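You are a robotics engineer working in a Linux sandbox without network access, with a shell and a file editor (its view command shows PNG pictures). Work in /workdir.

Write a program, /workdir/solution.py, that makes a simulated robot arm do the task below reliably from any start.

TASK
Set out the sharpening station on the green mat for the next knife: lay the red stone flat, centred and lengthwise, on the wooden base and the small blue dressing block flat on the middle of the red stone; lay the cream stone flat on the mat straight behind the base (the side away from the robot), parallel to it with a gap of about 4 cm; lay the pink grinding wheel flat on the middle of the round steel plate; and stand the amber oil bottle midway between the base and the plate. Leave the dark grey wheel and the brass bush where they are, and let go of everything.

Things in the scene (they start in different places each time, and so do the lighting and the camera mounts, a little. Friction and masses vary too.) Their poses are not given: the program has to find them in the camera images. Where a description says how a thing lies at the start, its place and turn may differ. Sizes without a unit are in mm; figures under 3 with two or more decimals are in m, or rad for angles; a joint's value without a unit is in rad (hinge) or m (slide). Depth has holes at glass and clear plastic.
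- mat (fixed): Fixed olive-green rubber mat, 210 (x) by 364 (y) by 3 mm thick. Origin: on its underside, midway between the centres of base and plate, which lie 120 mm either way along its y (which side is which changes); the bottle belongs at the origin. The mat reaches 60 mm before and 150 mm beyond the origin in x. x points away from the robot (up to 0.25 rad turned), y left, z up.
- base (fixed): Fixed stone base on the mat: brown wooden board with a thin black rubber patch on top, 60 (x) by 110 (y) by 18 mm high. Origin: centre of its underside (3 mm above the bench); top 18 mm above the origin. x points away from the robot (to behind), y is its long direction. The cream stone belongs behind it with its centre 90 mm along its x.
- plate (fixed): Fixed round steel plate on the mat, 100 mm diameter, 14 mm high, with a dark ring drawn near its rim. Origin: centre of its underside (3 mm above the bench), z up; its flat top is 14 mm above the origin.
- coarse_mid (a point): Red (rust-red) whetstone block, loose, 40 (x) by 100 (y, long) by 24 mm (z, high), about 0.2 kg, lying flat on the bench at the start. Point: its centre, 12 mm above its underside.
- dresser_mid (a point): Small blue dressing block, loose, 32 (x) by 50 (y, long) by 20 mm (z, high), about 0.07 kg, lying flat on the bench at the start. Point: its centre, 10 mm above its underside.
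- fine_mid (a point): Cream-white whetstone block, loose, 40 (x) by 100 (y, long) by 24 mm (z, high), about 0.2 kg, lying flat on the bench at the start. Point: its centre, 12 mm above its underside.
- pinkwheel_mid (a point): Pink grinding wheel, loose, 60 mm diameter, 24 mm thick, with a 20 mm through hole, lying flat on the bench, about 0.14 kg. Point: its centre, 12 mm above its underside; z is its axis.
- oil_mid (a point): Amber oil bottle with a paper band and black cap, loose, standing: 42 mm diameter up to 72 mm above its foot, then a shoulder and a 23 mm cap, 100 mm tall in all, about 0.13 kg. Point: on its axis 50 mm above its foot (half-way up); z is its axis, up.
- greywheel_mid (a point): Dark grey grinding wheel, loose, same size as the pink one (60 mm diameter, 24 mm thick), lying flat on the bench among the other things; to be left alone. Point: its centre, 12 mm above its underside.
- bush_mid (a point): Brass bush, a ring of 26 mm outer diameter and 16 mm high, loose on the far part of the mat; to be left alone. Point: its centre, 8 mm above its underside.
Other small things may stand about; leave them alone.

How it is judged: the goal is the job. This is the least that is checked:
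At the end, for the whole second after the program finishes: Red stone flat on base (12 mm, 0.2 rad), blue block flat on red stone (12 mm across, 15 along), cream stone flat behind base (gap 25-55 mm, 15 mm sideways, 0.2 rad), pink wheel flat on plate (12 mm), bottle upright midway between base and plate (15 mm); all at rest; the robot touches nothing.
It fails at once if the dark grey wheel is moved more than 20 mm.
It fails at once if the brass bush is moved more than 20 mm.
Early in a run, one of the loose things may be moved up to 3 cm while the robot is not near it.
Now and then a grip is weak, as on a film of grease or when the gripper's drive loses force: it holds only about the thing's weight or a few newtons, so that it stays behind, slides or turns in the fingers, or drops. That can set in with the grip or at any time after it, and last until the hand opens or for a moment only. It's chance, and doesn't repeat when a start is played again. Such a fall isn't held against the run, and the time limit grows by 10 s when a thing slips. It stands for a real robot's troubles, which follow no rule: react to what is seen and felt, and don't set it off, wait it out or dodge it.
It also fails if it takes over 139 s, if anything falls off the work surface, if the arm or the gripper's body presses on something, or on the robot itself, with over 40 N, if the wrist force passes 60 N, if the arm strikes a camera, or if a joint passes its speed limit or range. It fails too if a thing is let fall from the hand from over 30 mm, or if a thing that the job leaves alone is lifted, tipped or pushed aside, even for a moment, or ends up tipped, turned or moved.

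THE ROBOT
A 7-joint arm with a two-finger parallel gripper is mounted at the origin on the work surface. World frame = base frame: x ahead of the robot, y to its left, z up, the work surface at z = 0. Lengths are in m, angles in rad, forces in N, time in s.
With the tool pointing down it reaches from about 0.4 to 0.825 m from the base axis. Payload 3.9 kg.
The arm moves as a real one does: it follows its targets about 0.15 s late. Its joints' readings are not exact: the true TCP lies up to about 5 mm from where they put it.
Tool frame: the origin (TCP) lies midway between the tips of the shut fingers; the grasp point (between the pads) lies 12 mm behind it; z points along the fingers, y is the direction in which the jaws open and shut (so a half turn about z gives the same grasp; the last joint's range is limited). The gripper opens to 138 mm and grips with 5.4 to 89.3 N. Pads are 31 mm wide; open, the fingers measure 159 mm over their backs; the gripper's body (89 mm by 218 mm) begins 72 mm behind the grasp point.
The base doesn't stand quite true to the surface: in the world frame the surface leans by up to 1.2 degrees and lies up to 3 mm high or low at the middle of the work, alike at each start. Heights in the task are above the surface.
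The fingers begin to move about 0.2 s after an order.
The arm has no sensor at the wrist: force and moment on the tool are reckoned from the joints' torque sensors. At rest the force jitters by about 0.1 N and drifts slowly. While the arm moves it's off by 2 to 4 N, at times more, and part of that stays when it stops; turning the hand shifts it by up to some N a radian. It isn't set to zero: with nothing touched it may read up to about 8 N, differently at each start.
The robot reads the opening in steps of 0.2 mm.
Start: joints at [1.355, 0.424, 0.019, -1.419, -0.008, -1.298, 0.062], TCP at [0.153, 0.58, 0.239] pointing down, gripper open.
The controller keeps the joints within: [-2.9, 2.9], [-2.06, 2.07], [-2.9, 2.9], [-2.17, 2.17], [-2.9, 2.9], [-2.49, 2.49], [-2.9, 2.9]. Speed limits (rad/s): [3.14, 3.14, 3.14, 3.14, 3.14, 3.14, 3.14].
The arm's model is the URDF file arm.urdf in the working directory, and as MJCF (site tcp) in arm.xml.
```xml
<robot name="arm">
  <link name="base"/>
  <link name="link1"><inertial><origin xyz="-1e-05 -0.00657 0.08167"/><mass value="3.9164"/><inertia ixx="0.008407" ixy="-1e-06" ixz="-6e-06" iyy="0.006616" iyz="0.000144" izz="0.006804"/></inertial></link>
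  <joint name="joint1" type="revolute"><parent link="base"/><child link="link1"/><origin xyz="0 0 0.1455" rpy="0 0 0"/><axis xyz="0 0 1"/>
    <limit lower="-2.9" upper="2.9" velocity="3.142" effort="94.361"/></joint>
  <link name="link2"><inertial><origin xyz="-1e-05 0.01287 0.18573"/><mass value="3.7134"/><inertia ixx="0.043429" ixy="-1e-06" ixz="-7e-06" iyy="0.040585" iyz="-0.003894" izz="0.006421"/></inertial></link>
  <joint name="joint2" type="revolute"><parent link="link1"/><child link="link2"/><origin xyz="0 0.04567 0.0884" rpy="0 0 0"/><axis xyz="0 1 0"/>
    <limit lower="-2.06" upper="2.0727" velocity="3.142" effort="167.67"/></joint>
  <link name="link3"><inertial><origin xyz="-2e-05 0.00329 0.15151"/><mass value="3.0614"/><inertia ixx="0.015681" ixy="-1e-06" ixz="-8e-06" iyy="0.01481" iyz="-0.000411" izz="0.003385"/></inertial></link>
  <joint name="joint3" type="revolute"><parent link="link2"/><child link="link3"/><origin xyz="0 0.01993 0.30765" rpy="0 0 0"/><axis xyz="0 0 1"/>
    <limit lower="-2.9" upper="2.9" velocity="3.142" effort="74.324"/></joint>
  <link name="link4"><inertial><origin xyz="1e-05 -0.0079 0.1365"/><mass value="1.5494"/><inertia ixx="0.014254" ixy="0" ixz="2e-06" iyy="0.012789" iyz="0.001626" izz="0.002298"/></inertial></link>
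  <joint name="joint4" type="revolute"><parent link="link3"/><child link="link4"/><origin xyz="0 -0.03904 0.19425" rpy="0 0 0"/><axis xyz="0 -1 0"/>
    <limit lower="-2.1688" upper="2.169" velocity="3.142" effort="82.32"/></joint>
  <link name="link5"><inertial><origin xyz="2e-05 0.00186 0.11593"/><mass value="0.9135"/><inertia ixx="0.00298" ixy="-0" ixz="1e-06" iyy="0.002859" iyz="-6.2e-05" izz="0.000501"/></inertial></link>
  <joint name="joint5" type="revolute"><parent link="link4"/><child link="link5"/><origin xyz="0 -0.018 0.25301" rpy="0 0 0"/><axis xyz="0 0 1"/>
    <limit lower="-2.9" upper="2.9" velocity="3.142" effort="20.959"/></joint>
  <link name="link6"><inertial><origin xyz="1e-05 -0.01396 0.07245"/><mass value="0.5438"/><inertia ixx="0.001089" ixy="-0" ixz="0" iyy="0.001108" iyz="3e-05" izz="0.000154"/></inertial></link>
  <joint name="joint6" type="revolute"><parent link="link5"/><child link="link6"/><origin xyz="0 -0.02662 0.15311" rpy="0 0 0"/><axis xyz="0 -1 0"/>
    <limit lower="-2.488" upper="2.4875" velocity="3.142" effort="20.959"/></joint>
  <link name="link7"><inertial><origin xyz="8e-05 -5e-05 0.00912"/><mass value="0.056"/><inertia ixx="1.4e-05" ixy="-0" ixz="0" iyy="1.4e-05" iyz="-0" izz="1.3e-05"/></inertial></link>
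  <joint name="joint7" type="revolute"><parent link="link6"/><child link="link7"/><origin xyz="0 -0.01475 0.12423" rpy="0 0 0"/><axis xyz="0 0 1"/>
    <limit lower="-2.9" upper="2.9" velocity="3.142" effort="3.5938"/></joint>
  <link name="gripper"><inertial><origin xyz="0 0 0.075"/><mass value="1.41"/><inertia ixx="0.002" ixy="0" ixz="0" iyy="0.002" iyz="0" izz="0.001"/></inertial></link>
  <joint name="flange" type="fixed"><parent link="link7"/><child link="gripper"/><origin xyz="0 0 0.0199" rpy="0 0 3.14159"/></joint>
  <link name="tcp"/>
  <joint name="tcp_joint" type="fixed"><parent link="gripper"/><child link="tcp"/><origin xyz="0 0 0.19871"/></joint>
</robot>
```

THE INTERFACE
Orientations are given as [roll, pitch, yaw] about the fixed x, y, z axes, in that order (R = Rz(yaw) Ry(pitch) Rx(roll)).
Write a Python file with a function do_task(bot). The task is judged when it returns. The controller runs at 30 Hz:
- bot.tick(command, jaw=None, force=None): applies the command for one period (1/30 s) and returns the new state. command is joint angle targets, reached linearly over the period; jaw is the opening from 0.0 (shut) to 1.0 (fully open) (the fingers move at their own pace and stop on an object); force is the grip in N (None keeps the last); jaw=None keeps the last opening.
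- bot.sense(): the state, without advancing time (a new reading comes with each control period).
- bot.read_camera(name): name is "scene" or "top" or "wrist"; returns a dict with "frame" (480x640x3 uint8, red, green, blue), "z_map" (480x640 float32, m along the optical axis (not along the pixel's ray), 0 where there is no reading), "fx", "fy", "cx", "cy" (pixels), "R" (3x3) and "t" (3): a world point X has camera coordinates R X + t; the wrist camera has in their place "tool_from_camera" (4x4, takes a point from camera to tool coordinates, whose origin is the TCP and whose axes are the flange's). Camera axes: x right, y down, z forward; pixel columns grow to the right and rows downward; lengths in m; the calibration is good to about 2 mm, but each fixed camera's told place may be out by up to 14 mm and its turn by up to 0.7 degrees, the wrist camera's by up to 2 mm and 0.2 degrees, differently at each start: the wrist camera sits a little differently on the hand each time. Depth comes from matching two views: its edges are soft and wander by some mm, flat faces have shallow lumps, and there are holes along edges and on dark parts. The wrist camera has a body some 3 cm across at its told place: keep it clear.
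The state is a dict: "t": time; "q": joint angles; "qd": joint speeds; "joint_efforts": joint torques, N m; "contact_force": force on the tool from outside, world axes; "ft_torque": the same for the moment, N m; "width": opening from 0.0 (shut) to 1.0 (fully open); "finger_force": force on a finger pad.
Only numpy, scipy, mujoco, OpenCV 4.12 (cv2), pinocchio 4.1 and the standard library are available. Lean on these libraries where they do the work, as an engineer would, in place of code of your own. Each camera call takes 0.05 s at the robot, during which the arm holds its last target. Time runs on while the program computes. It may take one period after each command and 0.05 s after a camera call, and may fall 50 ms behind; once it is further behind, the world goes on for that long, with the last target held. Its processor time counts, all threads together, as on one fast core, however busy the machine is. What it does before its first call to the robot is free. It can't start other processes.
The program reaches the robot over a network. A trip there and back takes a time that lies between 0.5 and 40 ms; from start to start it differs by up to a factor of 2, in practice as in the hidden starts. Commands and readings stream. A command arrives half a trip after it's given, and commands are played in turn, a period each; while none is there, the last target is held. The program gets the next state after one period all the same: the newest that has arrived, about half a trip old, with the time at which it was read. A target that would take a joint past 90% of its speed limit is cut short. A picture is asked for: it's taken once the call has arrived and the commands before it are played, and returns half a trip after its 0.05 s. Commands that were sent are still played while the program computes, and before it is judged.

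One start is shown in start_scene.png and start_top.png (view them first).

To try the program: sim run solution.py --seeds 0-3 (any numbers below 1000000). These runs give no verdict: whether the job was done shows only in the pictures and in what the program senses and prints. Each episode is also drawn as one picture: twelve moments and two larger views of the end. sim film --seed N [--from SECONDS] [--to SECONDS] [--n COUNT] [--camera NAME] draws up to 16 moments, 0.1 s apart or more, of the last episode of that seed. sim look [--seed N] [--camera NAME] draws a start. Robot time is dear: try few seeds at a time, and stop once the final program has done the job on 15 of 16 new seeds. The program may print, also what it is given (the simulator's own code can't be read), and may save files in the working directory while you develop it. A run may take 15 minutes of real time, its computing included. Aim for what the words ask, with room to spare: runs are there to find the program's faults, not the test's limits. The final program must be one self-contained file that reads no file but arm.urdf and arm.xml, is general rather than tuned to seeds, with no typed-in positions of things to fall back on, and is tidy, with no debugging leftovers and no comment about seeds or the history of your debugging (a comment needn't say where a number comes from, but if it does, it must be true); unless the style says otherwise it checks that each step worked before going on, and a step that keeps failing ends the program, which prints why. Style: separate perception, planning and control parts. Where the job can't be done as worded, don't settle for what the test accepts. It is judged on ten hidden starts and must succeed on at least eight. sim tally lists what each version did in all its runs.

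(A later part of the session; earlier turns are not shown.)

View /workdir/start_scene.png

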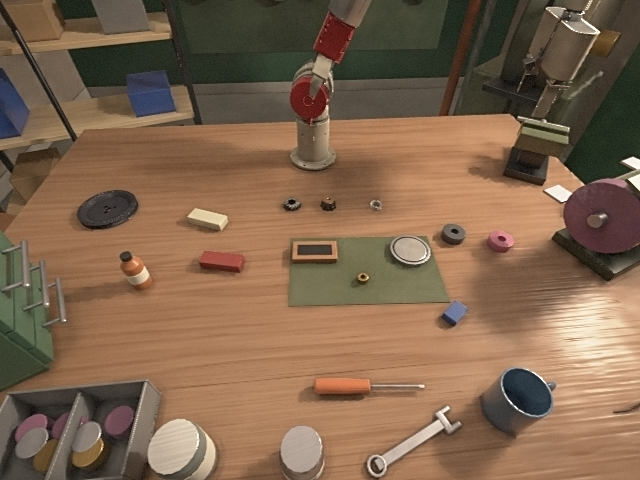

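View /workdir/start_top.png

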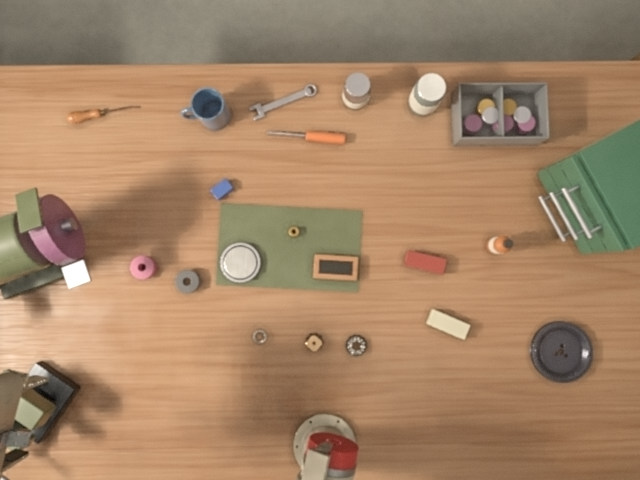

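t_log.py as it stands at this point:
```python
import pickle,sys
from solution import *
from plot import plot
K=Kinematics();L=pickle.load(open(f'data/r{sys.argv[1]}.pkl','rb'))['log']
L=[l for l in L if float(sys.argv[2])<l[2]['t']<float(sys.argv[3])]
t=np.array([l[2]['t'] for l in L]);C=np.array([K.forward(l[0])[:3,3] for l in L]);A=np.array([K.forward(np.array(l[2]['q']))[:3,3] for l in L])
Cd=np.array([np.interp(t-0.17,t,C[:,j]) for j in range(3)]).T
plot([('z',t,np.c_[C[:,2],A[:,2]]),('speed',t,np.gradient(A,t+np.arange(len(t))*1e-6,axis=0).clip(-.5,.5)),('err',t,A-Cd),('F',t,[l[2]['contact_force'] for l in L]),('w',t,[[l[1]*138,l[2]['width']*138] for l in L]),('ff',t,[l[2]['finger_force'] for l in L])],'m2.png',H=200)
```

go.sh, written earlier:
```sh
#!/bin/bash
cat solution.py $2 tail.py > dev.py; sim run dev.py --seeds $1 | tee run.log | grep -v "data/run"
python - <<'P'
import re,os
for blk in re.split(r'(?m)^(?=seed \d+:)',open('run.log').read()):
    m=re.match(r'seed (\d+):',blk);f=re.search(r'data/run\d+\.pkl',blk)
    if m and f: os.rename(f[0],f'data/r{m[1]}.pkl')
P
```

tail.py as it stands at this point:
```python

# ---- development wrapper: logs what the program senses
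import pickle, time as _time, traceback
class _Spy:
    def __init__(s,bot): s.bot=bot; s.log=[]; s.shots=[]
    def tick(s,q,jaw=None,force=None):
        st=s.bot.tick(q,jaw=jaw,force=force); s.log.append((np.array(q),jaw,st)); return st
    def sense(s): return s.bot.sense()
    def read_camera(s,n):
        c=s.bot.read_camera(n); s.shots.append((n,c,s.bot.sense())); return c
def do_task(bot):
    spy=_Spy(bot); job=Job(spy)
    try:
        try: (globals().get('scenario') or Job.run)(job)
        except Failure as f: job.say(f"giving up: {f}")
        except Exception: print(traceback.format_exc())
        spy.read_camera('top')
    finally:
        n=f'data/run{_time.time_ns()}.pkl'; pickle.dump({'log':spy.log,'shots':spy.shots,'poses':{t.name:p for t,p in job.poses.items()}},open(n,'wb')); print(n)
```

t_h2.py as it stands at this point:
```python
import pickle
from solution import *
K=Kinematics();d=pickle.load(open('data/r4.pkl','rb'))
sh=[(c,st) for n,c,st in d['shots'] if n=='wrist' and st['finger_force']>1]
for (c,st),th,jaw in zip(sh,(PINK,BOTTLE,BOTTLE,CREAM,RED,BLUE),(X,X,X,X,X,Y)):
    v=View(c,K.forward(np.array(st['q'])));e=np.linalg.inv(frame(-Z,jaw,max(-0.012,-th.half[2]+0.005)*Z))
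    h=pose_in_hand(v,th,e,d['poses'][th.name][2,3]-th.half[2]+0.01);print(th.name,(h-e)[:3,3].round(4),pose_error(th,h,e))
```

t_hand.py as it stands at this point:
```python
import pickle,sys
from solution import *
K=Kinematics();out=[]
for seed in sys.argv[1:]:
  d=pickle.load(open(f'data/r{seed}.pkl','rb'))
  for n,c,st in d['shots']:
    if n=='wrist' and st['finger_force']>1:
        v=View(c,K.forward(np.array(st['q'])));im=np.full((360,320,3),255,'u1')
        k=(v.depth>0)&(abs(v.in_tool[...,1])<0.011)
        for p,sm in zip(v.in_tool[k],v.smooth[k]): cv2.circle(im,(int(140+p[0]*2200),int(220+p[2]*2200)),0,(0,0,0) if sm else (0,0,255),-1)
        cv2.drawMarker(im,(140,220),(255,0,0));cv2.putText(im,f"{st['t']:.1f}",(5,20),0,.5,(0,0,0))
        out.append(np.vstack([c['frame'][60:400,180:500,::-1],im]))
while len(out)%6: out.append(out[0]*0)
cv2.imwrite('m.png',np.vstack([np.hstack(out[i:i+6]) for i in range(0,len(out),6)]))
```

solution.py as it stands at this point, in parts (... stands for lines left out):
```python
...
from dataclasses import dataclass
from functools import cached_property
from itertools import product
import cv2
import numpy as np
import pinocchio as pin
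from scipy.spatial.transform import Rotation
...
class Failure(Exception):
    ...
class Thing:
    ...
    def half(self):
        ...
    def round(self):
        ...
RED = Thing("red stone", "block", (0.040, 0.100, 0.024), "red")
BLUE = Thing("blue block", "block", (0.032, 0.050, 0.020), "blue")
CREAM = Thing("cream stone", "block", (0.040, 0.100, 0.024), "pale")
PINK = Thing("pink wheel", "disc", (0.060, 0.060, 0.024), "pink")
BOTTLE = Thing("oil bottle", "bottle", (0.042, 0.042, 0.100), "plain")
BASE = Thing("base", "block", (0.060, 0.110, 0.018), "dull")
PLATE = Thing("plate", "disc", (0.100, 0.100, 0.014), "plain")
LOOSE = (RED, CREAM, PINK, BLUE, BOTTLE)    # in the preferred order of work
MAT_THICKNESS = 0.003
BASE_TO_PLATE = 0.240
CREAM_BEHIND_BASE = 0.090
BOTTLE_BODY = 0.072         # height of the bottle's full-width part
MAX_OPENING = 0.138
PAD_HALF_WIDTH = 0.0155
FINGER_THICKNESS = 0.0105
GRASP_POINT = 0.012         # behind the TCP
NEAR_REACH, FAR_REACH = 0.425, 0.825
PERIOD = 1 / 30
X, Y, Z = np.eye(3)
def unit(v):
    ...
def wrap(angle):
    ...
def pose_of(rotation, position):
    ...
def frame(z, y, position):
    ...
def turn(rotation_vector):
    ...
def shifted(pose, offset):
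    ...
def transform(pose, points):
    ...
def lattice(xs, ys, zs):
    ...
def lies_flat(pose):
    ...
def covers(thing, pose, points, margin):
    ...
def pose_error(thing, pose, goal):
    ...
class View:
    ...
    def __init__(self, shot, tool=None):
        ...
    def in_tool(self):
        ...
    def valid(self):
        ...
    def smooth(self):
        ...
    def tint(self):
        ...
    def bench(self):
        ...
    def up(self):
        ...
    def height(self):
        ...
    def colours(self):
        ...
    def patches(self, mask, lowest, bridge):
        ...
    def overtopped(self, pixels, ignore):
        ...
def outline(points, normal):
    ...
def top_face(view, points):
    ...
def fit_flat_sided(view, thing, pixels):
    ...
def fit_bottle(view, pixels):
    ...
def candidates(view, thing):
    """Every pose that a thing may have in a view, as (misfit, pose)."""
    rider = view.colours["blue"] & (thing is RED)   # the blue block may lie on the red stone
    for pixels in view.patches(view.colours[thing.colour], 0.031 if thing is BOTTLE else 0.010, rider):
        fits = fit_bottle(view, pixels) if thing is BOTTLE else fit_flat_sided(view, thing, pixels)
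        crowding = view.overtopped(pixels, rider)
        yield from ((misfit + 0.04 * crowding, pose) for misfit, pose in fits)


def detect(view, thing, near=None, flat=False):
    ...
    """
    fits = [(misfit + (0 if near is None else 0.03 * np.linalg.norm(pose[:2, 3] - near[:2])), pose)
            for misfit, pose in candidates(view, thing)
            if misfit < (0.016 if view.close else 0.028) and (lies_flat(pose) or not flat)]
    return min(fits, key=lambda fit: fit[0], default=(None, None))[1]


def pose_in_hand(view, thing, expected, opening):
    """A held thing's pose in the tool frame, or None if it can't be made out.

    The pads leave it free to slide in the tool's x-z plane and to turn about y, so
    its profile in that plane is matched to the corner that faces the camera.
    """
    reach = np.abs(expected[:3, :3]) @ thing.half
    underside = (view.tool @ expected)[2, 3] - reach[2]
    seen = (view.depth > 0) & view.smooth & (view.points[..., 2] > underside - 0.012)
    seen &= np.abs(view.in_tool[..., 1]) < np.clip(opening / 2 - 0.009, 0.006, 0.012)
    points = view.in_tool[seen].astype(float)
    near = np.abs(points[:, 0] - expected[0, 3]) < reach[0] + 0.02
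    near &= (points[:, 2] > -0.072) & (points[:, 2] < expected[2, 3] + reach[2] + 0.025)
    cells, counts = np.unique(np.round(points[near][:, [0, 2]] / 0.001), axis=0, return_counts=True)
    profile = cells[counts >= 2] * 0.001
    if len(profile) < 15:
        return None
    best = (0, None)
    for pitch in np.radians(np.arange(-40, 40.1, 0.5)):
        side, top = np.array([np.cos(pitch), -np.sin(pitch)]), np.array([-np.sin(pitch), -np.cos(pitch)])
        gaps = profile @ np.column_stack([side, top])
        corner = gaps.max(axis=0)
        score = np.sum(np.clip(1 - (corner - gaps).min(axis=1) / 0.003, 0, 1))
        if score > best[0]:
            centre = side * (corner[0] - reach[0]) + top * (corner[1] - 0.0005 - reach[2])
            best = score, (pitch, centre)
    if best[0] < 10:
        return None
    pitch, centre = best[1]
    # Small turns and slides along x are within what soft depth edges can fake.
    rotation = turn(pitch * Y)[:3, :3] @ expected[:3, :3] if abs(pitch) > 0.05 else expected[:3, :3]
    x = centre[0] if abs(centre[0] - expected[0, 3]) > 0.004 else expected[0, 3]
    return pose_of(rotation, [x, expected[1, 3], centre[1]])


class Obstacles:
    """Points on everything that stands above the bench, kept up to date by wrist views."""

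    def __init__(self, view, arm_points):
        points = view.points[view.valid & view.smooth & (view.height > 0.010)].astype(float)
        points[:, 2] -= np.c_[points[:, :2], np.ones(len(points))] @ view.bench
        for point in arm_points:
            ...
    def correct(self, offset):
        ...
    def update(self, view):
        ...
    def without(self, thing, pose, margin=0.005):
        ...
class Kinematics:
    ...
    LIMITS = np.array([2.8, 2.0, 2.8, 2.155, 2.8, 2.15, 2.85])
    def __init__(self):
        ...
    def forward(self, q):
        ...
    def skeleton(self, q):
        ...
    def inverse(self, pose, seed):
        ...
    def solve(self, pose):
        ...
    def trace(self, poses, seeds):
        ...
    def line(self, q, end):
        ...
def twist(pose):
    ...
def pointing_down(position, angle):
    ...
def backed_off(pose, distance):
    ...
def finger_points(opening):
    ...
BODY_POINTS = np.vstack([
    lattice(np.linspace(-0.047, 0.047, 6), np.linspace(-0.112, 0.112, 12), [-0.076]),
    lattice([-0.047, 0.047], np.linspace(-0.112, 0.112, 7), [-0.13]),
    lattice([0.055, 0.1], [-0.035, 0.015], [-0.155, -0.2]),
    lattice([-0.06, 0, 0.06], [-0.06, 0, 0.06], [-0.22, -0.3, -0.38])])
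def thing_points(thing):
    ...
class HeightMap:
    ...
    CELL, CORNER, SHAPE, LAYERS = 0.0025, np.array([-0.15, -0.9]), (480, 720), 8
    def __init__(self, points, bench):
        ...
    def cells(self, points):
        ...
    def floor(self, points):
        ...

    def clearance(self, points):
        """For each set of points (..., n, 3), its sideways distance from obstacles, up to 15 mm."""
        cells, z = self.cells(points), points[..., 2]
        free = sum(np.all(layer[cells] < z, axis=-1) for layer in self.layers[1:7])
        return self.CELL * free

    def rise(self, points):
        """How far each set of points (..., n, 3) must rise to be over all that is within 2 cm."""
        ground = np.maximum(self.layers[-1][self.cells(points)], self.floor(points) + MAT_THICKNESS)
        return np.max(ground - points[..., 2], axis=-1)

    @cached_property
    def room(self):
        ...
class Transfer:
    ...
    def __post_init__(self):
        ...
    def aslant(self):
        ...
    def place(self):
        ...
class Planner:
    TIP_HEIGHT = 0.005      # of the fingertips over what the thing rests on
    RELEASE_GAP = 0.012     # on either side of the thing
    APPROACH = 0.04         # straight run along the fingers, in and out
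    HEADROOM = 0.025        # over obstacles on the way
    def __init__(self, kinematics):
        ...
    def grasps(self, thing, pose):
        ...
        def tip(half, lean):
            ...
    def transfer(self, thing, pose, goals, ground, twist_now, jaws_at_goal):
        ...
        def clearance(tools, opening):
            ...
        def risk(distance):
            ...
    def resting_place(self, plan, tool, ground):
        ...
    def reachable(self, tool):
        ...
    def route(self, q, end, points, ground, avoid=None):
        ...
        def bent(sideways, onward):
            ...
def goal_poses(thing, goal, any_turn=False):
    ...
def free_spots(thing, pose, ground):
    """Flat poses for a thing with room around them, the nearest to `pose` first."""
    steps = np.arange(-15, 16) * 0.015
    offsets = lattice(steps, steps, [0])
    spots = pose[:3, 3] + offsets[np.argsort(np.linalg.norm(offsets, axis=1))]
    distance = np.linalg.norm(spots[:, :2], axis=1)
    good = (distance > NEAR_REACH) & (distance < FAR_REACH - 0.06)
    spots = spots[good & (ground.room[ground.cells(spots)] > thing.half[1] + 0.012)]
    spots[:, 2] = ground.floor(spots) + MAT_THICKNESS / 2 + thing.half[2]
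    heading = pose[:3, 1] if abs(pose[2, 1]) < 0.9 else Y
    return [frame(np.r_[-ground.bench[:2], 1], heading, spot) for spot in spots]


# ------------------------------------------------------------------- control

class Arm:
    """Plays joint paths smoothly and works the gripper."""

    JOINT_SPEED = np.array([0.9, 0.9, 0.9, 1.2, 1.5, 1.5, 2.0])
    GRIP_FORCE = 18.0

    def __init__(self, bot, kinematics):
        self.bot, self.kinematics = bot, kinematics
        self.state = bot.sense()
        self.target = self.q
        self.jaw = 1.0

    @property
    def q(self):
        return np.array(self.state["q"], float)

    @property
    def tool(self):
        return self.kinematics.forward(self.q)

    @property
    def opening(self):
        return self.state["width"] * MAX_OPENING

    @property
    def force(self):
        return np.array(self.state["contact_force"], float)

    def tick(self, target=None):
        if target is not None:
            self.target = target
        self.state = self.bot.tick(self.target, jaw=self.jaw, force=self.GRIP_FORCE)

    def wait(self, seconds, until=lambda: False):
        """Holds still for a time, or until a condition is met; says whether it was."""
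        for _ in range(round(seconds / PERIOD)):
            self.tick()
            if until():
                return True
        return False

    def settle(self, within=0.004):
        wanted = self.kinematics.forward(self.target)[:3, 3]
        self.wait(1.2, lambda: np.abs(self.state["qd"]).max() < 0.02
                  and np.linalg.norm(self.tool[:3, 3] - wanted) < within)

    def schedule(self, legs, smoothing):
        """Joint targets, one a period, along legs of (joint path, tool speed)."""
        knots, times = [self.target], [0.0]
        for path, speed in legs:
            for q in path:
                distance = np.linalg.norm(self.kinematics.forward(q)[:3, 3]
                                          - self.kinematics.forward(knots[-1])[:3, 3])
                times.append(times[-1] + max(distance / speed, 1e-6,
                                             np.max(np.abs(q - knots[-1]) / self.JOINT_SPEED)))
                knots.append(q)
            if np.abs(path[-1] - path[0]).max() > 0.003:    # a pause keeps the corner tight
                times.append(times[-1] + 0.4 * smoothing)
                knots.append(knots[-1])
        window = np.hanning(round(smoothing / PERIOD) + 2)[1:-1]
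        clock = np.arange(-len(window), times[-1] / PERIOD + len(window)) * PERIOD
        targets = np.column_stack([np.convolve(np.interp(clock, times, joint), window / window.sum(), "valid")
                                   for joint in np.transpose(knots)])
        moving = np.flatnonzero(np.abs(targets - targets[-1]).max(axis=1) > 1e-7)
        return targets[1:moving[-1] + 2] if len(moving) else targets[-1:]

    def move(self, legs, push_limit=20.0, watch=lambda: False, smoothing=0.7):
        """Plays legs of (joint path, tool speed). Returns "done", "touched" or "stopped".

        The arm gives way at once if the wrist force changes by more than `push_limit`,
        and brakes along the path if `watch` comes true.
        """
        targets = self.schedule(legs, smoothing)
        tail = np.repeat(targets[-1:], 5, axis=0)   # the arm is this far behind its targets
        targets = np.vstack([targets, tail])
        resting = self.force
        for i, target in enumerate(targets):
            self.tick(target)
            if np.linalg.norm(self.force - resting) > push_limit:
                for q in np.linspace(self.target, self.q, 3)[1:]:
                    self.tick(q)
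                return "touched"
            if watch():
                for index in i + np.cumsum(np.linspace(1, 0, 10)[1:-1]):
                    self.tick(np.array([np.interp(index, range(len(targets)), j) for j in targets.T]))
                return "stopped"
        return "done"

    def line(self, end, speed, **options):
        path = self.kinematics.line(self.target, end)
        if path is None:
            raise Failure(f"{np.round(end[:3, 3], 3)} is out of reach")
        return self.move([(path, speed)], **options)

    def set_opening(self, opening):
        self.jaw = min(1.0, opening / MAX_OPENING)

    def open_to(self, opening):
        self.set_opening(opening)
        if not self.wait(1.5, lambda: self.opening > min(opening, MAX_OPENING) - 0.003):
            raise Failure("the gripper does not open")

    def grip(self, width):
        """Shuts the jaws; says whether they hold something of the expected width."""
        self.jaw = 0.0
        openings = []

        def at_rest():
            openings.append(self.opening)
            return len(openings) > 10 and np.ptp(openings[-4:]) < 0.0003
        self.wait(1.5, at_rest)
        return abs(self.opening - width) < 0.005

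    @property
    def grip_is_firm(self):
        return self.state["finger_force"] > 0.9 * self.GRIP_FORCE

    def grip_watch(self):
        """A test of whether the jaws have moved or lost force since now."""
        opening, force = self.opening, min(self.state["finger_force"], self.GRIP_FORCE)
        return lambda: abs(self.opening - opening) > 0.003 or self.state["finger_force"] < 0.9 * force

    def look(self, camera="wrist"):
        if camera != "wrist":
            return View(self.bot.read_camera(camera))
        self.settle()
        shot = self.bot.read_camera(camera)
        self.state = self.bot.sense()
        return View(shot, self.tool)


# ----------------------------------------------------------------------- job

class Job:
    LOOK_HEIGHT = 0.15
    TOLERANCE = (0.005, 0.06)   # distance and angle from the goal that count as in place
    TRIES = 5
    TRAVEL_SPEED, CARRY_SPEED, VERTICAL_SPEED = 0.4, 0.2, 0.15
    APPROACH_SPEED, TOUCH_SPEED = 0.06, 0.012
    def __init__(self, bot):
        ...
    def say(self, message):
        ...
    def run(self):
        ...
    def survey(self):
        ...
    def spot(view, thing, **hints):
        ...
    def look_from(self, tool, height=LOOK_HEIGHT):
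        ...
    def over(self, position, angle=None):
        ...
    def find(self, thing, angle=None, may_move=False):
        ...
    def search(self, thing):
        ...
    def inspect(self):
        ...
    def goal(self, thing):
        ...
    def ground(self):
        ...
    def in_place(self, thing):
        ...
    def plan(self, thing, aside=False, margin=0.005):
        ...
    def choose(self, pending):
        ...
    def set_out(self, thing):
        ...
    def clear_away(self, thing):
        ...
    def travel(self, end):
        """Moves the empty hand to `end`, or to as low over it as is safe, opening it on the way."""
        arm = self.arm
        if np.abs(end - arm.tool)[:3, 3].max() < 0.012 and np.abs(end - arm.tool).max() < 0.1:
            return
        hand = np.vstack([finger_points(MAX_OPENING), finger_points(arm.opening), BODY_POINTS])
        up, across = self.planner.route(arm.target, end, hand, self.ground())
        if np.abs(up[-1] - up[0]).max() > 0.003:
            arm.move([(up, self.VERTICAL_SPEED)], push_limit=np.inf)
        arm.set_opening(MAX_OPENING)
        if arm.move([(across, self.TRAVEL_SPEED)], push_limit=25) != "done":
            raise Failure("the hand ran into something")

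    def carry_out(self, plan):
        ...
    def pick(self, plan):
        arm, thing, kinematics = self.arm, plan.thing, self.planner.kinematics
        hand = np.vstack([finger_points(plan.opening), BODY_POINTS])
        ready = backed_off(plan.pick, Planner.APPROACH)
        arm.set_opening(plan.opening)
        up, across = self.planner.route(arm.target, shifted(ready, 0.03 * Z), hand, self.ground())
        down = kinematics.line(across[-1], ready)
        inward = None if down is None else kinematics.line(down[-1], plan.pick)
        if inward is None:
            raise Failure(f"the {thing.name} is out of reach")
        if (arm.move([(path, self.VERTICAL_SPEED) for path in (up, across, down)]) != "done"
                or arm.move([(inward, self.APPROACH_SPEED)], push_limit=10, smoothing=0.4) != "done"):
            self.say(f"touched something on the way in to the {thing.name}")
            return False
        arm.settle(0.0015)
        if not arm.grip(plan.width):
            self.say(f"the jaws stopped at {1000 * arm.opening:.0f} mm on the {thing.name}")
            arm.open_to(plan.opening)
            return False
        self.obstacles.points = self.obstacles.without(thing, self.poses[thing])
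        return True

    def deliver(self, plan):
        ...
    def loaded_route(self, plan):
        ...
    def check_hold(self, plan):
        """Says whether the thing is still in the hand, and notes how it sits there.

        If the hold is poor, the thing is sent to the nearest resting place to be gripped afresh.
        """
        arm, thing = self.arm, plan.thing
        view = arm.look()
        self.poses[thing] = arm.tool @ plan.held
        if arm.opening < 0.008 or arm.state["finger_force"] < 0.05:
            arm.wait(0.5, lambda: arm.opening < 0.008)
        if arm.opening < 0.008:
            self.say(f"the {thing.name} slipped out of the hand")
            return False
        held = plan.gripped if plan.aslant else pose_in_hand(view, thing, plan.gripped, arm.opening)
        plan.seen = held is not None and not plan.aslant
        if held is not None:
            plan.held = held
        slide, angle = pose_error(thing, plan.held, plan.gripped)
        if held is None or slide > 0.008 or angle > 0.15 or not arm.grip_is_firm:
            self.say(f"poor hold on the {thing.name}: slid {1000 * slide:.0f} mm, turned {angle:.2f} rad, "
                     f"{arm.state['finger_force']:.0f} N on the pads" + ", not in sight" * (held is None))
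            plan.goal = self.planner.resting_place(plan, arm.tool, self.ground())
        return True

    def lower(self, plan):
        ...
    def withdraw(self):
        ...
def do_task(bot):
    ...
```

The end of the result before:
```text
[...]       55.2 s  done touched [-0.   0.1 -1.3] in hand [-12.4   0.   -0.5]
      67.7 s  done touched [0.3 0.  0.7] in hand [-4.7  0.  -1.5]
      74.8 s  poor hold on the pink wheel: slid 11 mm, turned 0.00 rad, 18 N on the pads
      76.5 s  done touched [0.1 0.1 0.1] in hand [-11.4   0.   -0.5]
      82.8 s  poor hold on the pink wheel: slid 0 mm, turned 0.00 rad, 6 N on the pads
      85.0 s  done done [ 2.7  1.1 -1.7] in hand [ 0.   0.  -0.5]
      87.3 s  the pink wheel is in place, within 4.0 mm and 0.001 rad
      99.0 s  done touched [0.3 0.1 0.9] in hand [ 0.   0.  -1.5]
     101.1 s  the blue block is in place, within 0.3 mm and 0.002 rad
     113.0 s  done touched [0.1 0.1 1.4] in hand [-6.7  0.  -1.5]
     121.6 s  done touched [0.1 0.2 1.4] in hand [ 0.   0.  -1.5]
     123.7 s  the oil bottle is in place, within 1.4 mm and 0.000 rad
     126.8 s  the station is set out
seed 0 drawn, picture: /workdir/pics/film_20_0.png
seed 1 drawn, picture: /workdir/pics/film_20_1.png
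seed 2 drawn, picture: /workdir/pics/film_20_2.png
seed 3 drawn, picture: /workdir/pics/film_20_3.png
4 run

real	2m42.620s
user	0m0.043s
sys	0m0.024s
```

```bash
cd /workdir; rm data/run* data/r[0-3].pkl; df -h . | tail -1; cat > ed.py <<'E'
s=open('solution.py').read()
def sub(a,b,new):
    global s
    i=s.index(a);j=s.index(b,i);s=s[:i]+new+s[j:]
def rep(a,b):
    global s
    assert a in s,a
    s=s.replace(a,b)
def save(): open('solution.py','w').write(s)
E
python - <<'E'
from ed import *
sub("def pose_in_hand","class Obstacles",'''def pose_in_hand(view, thing, gripped, opening, ground_level):
    """A held thing's pose in the tool frame, or None if it can't be made out.

    From its pose when `gripped` it may have slid down the pads and turned about the jaws'
    axis. Both show in its profile in the tool's x-z plane, whose top and near side are fitted.
    `ground_level` gives the height of whatever is under a point.
    """
    reach = np.abs(gripped[:3, :3]) @ thing.half
    x, y, z = cv2.split(view.in_tool)
    seen = (view.depth > 0) & view.smooth & (np.abs(y) < np.clip(opening / 2 - 0.009, 0.006, 0.012))
    seen &= (np.abs(x - gripped[0, 3]) < reach[0] + 0.015) & (z > -0.072) & (z < gripped[2, 3] + reach[2] + 0.02)
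    seen[seen] = view.points[seen][:, 2] > ground_level(view.points[seen]) + 0.009
    cells, counts = np.unique(np.round(np.c_[x[seen], z[seen]] / 0.001), axis=0, return_counts=True)
    profile = cells[counts >= 2] * 0.001
    if len(profile) < 15:
        return None

    def fit(pitch):
        along = profile @ [[np.cos(pitch), -np.sin(pitch)], [-np.sin(pitch), -np.cos(pitch)]]
        gaps = along.max(axis=0) - along
        return np.sum(np.clip(1 - gaps.min(axis=1) / 0.003, 0, 1)), pitch, along[:, 1].max() - 0.0005

    score, pitch, top = max(fit(pitch) for pitch in np.radians(np.arange(-40, 40.1, 0.5)))
    if score < 10:
        return None
    if abs(pitch) < 0.06:   # no more than soft depth edges can fake
        return shifted(gripped, (-top - pitch * gripped[0, 3] - reach[2] - gripped[2, 3]) * Z)
    swing = turn(pitch * Y)[:3, :3]
    pivot, up = -GRASP_POINT * Z, -swing[:, 2]
    centre = pivot + swing[:, 0] * gripped[0, 3] + up * (top - reach[2] - up @ pivot)
    return pose_of(swing @ gripped[:3, :3], centre)


''')
rep("(-top - pitch * gripped[0, 3] - reach[2] - gripped[2, 3])","(reach[2] - top - gripped[2, 3])") 
rep('''    def rise(self, points):''','''    def level(self, points, layer=2):
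        """The height of whatever is under each point."""
        return np.maximum(self.layers[layer][self.cells(points)], self.floor(points) + MAT_THICKNESS)

    def rise(self, points):''')
rep('''        ground = np.maximum(self.layers[-1][self.cells(points)], self.floor(points) + MAT_THICKNESS)
        return np.max(ground - points[..., 2], axis=-1)''','''        return np.max(self.level(points, self.LAYERS) - points[..., 2], axis=-1)''')
rep('''        view = arm.look()
        self.poses[thing] = arm.tool @ plan.held''','''        view, ground = arm.look(), self.ground()
        self.poses[thing] = arm.tool @ plan.held''')
rep("pose_in_hand(view, thing, plan.gripped, arm.opening)","pose_in_hand(view, thing, plan.gripped, arm.opening, ground.level)")
rep("resting_place(plan, arm.tool, self.ground())","resting_place(plan, arm.tool, ground)")
rep('''    rider = view.colours["blue"] & (thing is RED)   # the blue block may lie on the red stone
''','''    rider = view.colours["blue"] & (thing is RED)   # the blue block may lie on the red stone
    rider = cv2.dilate(rider.astype(np.uint8), np.ones((11, 11) if view.close else (5, 5))) > 0
''')
rep('''            if np.abs(path[-1] - path[0]).max() > 0.003:    # a pause keeps the corner tight
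''','''            if pause and np.abs(path[-1] - path[0]).max() > 0.003:
''')
rep('''    def schedule(self, legs, smoothing):
        """Joint targets, one a period, along legs of (joint path, tool speed)."""''','''    def schedule(self, legs, smoothing=0.7, pause=True):
        """Joint targets, one a period, along legs of (joint path, tool speed).

        Starts, stops and corners are smoothed over `smoothing` seconds. A `pause` after each leg
        keeps the corners tight.
        """''')
rep("watch=lambda: False, smoothing=0.7):","watch=lambda: False, **timing):")
rep("targets = self.schedule(legs, smoothing)","targets = self.schedule(legs, **timing)")
rep('''        if (arm.move([(path, self.VERTICAL_SPEED) for path in (up, across, down)]) != "done"
                or arm.move([(inward, self.APPROACH_SPEED)], push_limit=10, smoothing=0.4) != "done"):
''','''        if np.abs(up[-1] - up[0]).max() > 0.003:
            arm.move([(up, self.VERTICAL_SPEED)])
        legs = [(across, self.VERTICAL_SPEED), (down, self.APPROACH_SPEED * 2), (inward, self.APPROACH_SPEED)]
        if arm.move(legs, push_limit=13, pause=False, smoothing=0.6) != "done":
''')
rep("= 0.4, 0.2, 0.15","= 0.4, 0.22, 0.18")
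save()
t=open('tail.py').read()
t=t.replace("n=f'data/run{_time.time_ns()}.pkl'; pickle.dump({'log':spy.log,'shots':spy.shots,","n=f'data/run{_time.time_ns()}.pkl'\n        for i,sh in enumerate(spy.shots): pickle.dump(sh,open(f'{n}_{i}','wb'))\n        pickle.dump({'log':spy.log,'shots':[f'{n}_{i}' for i in range(len(spy.shots))],")
open('tail.py','w').write(t)
open('ld.py','w').write('''import pickle
def load(seed):
    d=pickle.load(open(f'data/r{seed}.pkl','rb'))
    d['shots']=[pickle.load(open(f,'rb')) if isinstance(f,str) else f for f in d['shots']]
    return d
''')
E
sed -i "s/pickle.load(open(f'data\/r{seed}.pkl','rb'))/__import__('ld').load(seed)/" t_hand.py
sed -i "s/d\['poses'\]\[th.name\]\[2,3\]-th.half\[2\]+0.01)/st['width']*.138,lambda p:d['poses'][th.name][2,3]-th.half[2])/" t_h2.py; python t_h2.py; time ./go.sh 2,5,6
```

```text
/dev/vda        252G  2.4G   79G   3% /
pink wheel [ 0.      0.     -0.0011] (np.float64(0.0010604930101331183), np.float64(0.0))
oil bottle [ 0.      0.     -0.0015] (np.float64(0.00150000303983688), np.float64(0.0))
oil bottle [ 0.      0.     -0.0005] (np.float64(0.0005000010132789577), np.float64(0.0))
cream stone [0.   0.   0.01] (np.float64(0.010012702804455448), np.float64(0.0))
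red stone [ 0.      0.     -0.0013] (np.float64(0.001317218458003539), np.float64(0.0))
blue block [ 0.     0.    -0.001] (np.float64(0.000966152511294587), np.float64(0.0))
seed 2: ran (88.4 s, 0.78 s of it while the program computed)
  peaks (forces smoothed over 0.04 s; joint_speed as a share of its limit): {'wrist_N': 15.02, 'joint_speed': 0.46}
  printed:
      16.6 s  done touched [-0.  -0.2  0.1] in hand [ 0.   0.  -0.5]
      18.7 s  the red stone is in place, within 1.3 mm and 0.006 rad
      32.1 s  done touched [ 0.1 -0.4  0.6] in hand [ 0.   0.  -0.5]
      34.3 s  the cream stone is in place, within 1.2 mm and 0.007 rad
      39.7 s  poor hold on the pink wheel: slid 1 mm, turned 0.00 rad, 8 N on the pads
      41.8 s  done done [ 1.6 -1.8 -0.2] in hand [ 0.   0.  -0.5]
      54.6 s  done touched [ 0.6  0.5 -0. ] in hand [ 0.   0.  -0.5]
      56.7 s  the pink wheel is in place, within 1.3 mm and 0.000 rad
      67.8 s  done touched [0.4 0.  0.1] in hand [ 0.   0.  -0.5]
      69.8 s  the blue block is in place, within 0.2 mm and 0.002 rad
      83.7 s  done touched [ 0.  -0.2 -0.1] in hand [ 0.   0.  -0.6]
      85.7 s  the oil bottle is in place, within 1.5 mm and 0.001 rad
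      86.9 s  the station is set out
seed 5: ran (75.29 s, 0.82 s of it while the program computed)
  peaks (forces smoothed over 0.04 s; joint_speed as a share of its limit): {'wrist_N': 14.56, 'joint_speed': 0.64}
  printed:
      17.2 s  done touched [0.  0.2 0.4] in hand [ 0.   0.  -0.5]
      19.3 s  the red stone is in place, within 0.9 mm and 0.007 rad
      32.1 s  done touched [0.2 0.1 1.2] in hand [ 0.   0.  -1.4]
      34.3 s  the cream stone is in place, within 2.3 mm and 0.001 rad
      45.1 s  done touched [0.  0.1 0.3] in hand [ 0.   0.  -1.1]
      47.2 s  the pink wheel is in place, within 1.2 mm and 0.000 rad
      57.6 s  done touched [ 0.2 -0.2  1.1] in hand [ 0.   0.  -1.5]
      59.6 s  the oil bottle is in place, within 1.6 mm and 0.000 rad
      69.8 s  done touched [0.4 0.3 0.3] in hand [ 0.   0.  -0.5]
      71.8 s  the blue block is in place, within 1.4 mm and 0.001 rad
      73.8 s  the station is set out
seed 6: ran (89.03 s, 0.97 s of it while the program computed)
  peaks (forces smoothed over 0.04 s; joint_speed as a share of its limit): {'wrist_N': 14.99, 'joint_speed': 0.5}
  printed:
      17.7 s  done touched [0.5 0.2 1.2] in hand [0.  0.  2.7]
      19.8 s  the cream stone is in place, within 1.4 mm and 0.002 rad
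      25.5 s  poor hold on the pink wheel: slid 1 mm, turned 0.00 rad, 5 N on the pads
      27.7 s  done done [ 1.3  1.8 -0.6] in hand [ 0.   0.  -1.2]
      41.6 s  done touched [0.2 0.1 1.1] in hand [ 0.   0.  -1.5]
      43.7 s  the pink wheel is in place, within 1.2 mm and 0.001 rad
      55.2 s  done touched [0.1 0.3 1.1] in hand [ 0.   0.  -1.5]
      57.2 s  the oil bottle is in place, within 2.1 mm and 0.000 rad
      67.3 s  done touched [ 0.2 -0.1  1.1] in hand [ 0.   0.  -1.3]
      69.3 s  the red stone is in place, within 1.5 mm and 0.001 rad
      82.1 s  done touched [0.1 0.1 1. ] in hand [ 0.   0.  -1.4]
      84.0 s  the blue block is in place, within 1.3 mm and 0.003 rad
      87.5 s  the station is set out
seed 2 drawn, picture: /workdir/pics/film_23_2.png
seed 5 drawn, picture: /workdir/pics/film_23_5.png
seed 6 drawn, picture: /workdir/pics/film_23_6.png
3 run
rm: cannot remove 'data/r[0-3].pkl': No such file or directory

real	1m55.275s
user	0m0.059s
sys	0m0.015s
```

```bash
cd /workdir; python t_log.py 6 19 44
```

View /workdir/m2.png

View /workdir/pics/film_23_6.png

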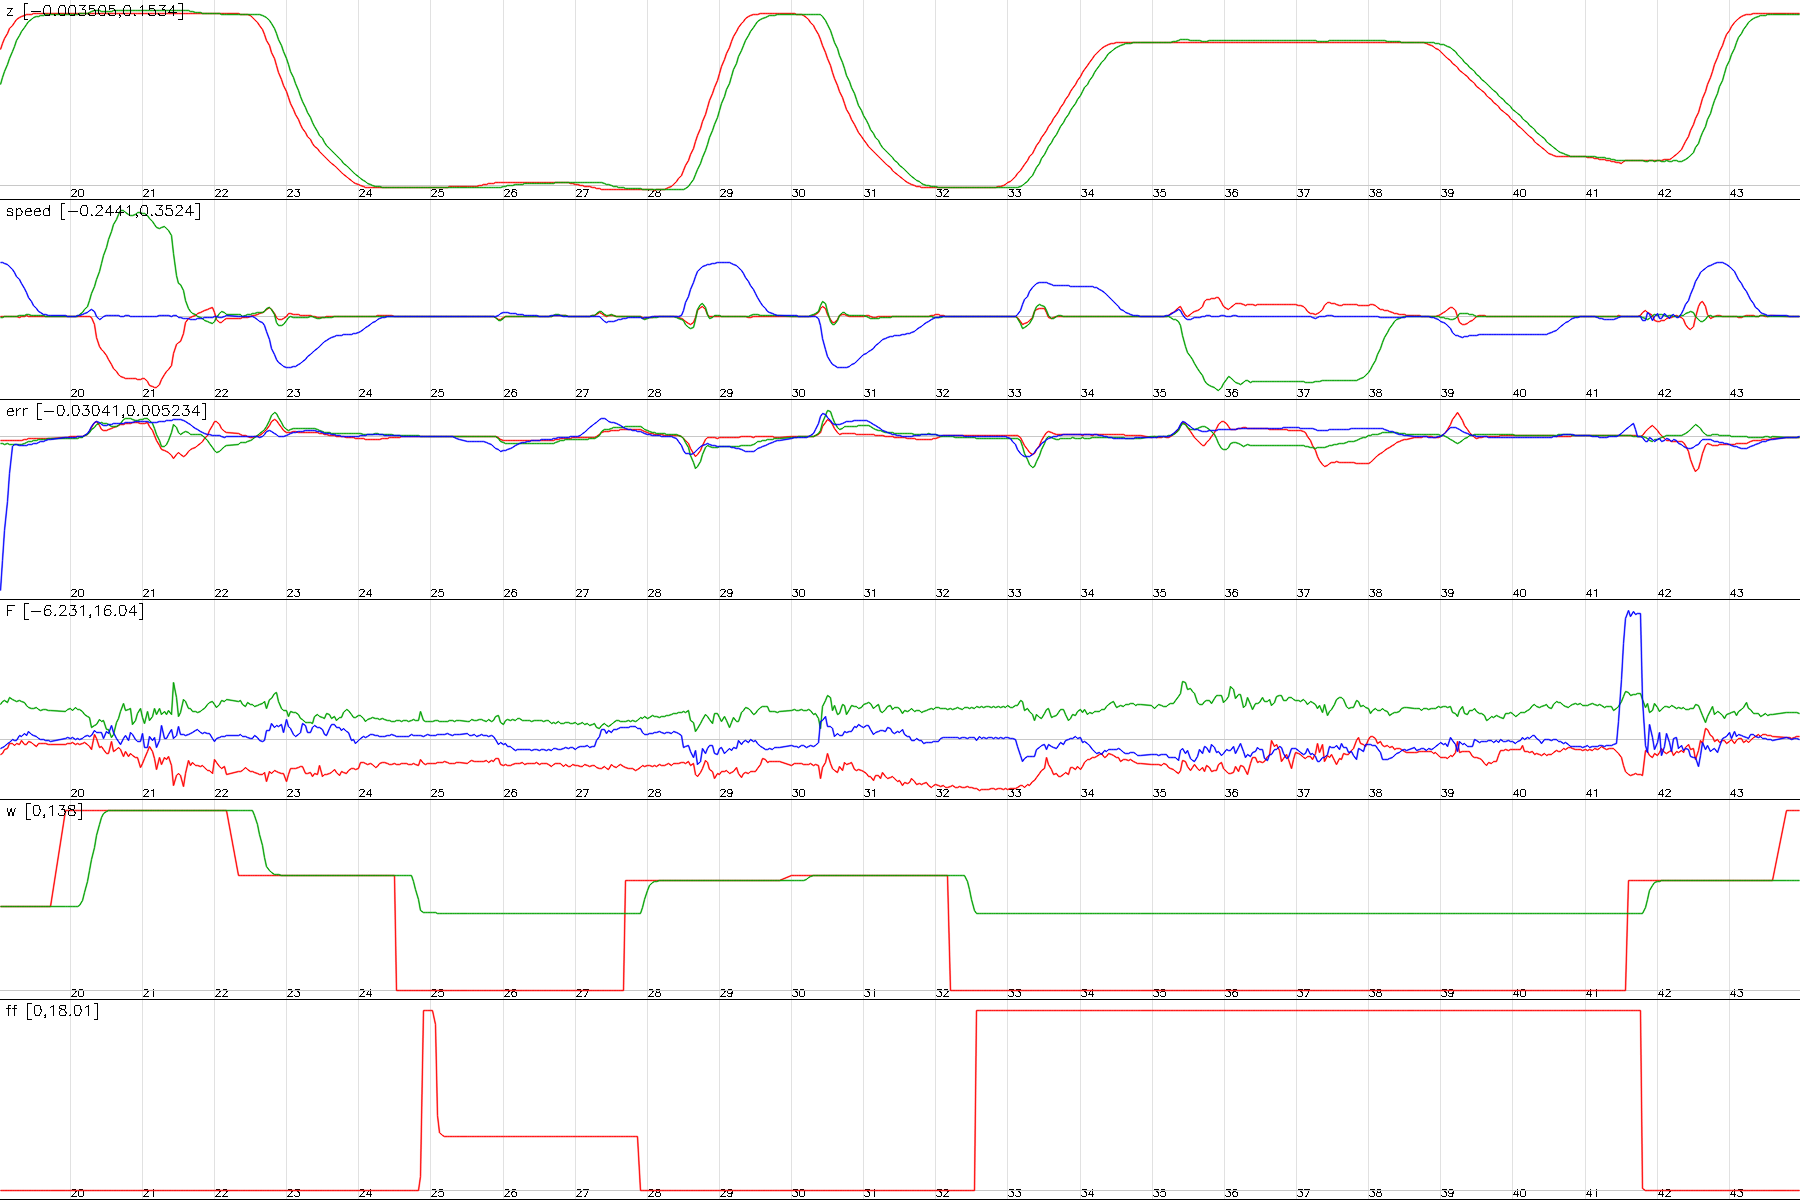

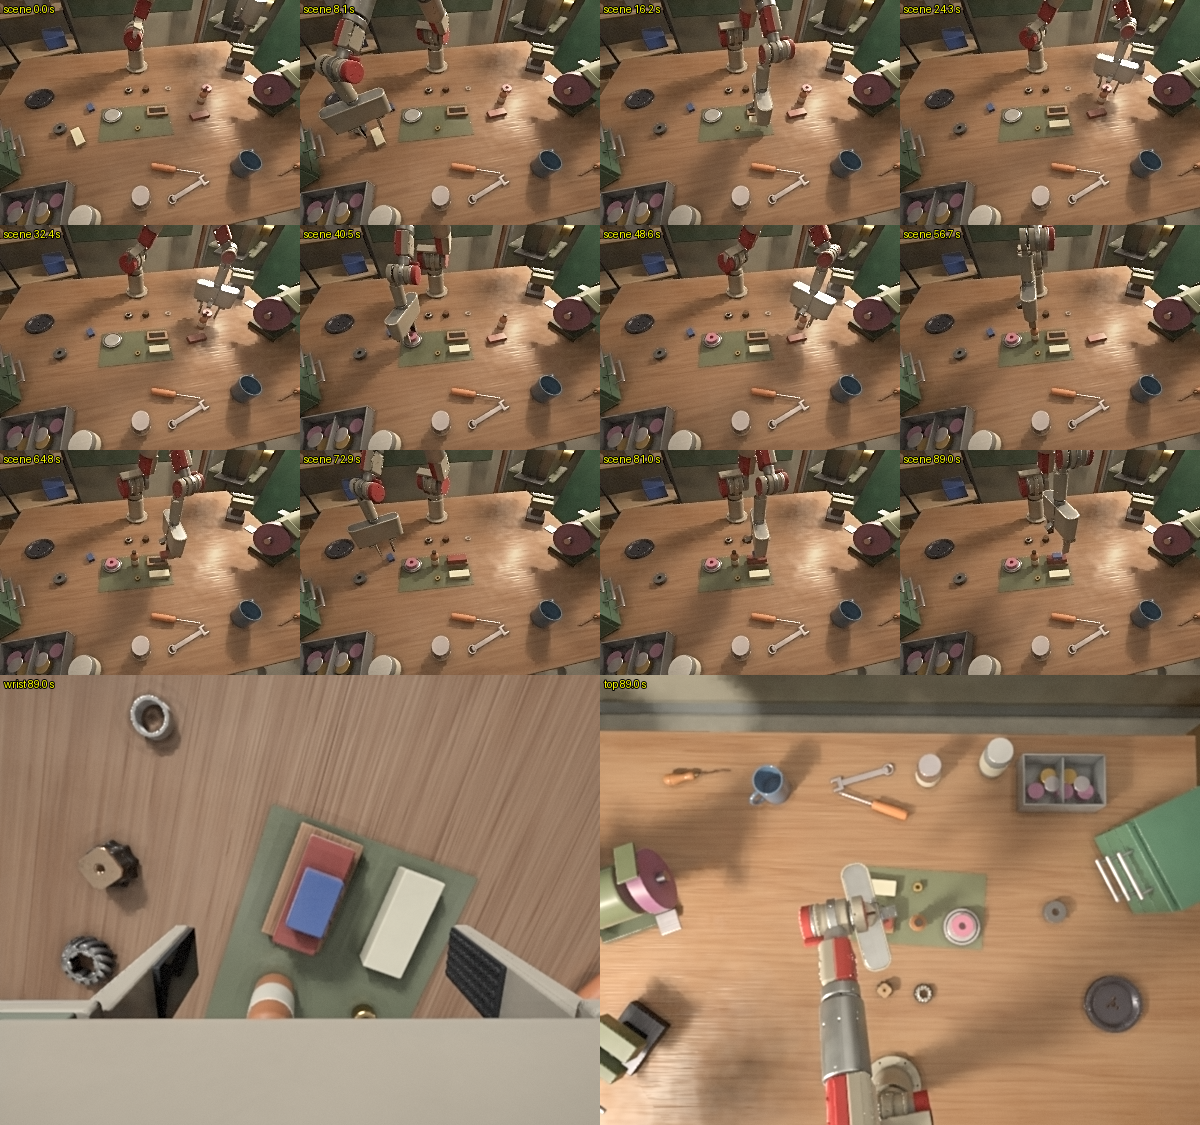

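```bash
cd /workdir; cat > sc_head.py <<'E'

def tip_over(job, thing, axis, where=None):
    job.find(thing); P=job.poses[thing]
    ground=HeightMap(job.obstacles.without(thing,P),job.bench); best=None
    for flip in goal_poses(thing,P)[::3 if thing.round else 1]:
      for sgn in (1,-1):
        rot=turn(sgn*np.pi/2*np.eye(3)[1-axis])
        G=shifted(flip@rot,(thing.half[axis]-thing.half[2])*Z)
        for cost,g,w in job.planner.grasps(thing,G):
            hand=np.vstack([finger_points(w+0.024),BODY_POINTS])
            c=min(ground.clearance(transform(T@g,hand)) for T in(flip,G))
            c=min(c,ground.clearance(transform(shifted(G,0.005*Z),thing_points(thing))))
            if c>0.009 and job.planner.reachable(flip@g) and job.planner.reachable(G@g):
                k=cost+0.2*abs(twist(G@g))+0.2*abs(twist(flip@g))
                if best is None or k<best[0]: best=(k,Transfer(thing,flip@g,np.linalg.inv(g),G,w,w+0.024,c))
    job.say(f'tipping {thing.name}: {job.carry_out(best[1])}')
    job.find(thing,may_move=True); job.say(f'seen {np.round(job.poses[thing][:3],3).tolist()} err {pose_error(thing,job.poses[thing],best[1].goal)}')
E
cat sc_head.py > sc1.py; cat >> sc1.py <<'E'
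def scenario(job):
    job.survey()
    for th,ax in ((BOTTLE,0),(RED,0),(BLUE,0)):
        tip_over(job,th,ax); job.set_out(th)
E
cat sc_head.py > sc2.py; cat >> sc2.py <<'E'
def scenario(job):
    job.survey()
    for th,ax in ((PINK,0),(CREAM,1),(BOTTLE,0)):
        tip_over(job,th,ax); job.set_out(th)
E
./go.sh 1 sc1.py; ./go.sh 10 sc2.py
```

```text
seed 1: ran (40.58 s, 0.33 s of it while the program computed)
  peaks (forces smoothed over 0.04 s; joint_speed as a share of its limit): {'wrist_N': 7.78, 'joint_speed': 0.64}
  printed:
      18.5 s  done touched [0.6 0.7 4.5] in hand [0. 0. 0.]
      21.3 s  tipping oil bottle: True
      23.2 s  seen [[1.0, -0.012, -0.013, 0.653], [-0.014, -0.009, -1.0, 0.257], [0.012, 1.0, -0.009, 0.019]] err (np.float64(0.0036191188675610145), np.float64(0.022066473760018343))
      32.8 s  done touched [-0.2 -0.   2.8] in hand [0. 0. 0.]
      37.2 s  the oil bottle is in place, within 3.4 mm and 0.001 rad
    Traceback (most recent call last):
      File "/workdir/dev.py", line 1252, in do_task
        try: (globals().get('scenario') or Job.run)(job)
             ~~~~~~~~~~~~~~~~~~~~~~~~~~~~~~~~~~~~~~^^^^^
      File "/workdir/dev.py", line 1238, in scenario
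        tip_over(job,th,ax); job.set_out(th)
        ~~~~~~~~^^^^^^^^^^^
      File "/workdir/dev.py", line 1233, in tip_over
        job.say(f'tipping {thing.name}: {job.carry_out(best[1])}')
                                                       ~~~~^^^
    TypeError: 'NoneType' object is not subscriptable
    
seed 1 drawn, picture: /workdir/pics/film_24_1.png
1 run
seed 10: ran (53.15 s, 0.34 s of it while the program computed)
  peaks (forces smoothed over 0.04 s; joint_speed as a share of its limit): {'wrist_N': 8.6, 'joint_speed': 0.67}
  printed:
      17.9 s  done done [-0.   0.   9.1] in hand [0. 0. 0.]
      20.8 s  tipping pink wheel: True
      23.3 s  seen [[0.967, -0.01, 0.253, 0.448], [0.253, 0.011, -0.967, 0.278], [0.007, 1.0, 0.013, 0.024]] err (np.float64(0.0072936603379414044), np.float64(0.026375610033371))
      34.3 s  done touched [ 0.5 -0.2 -1.6] in hand [0. 0. 0.]
      44.5 s  done touched [ 0.4 -0.1 -0.4] in hand [ 0.   0.  -0.5]
      46.6 s  the pink wheel is in place, within 2.3 mm and 0.001 rad
      51.8 s  giving up: there is no clear route to [0.615 0.337 0.037]
seed 10 drawn, picture: /workdir/pics/film_25_10.png
1 run
```

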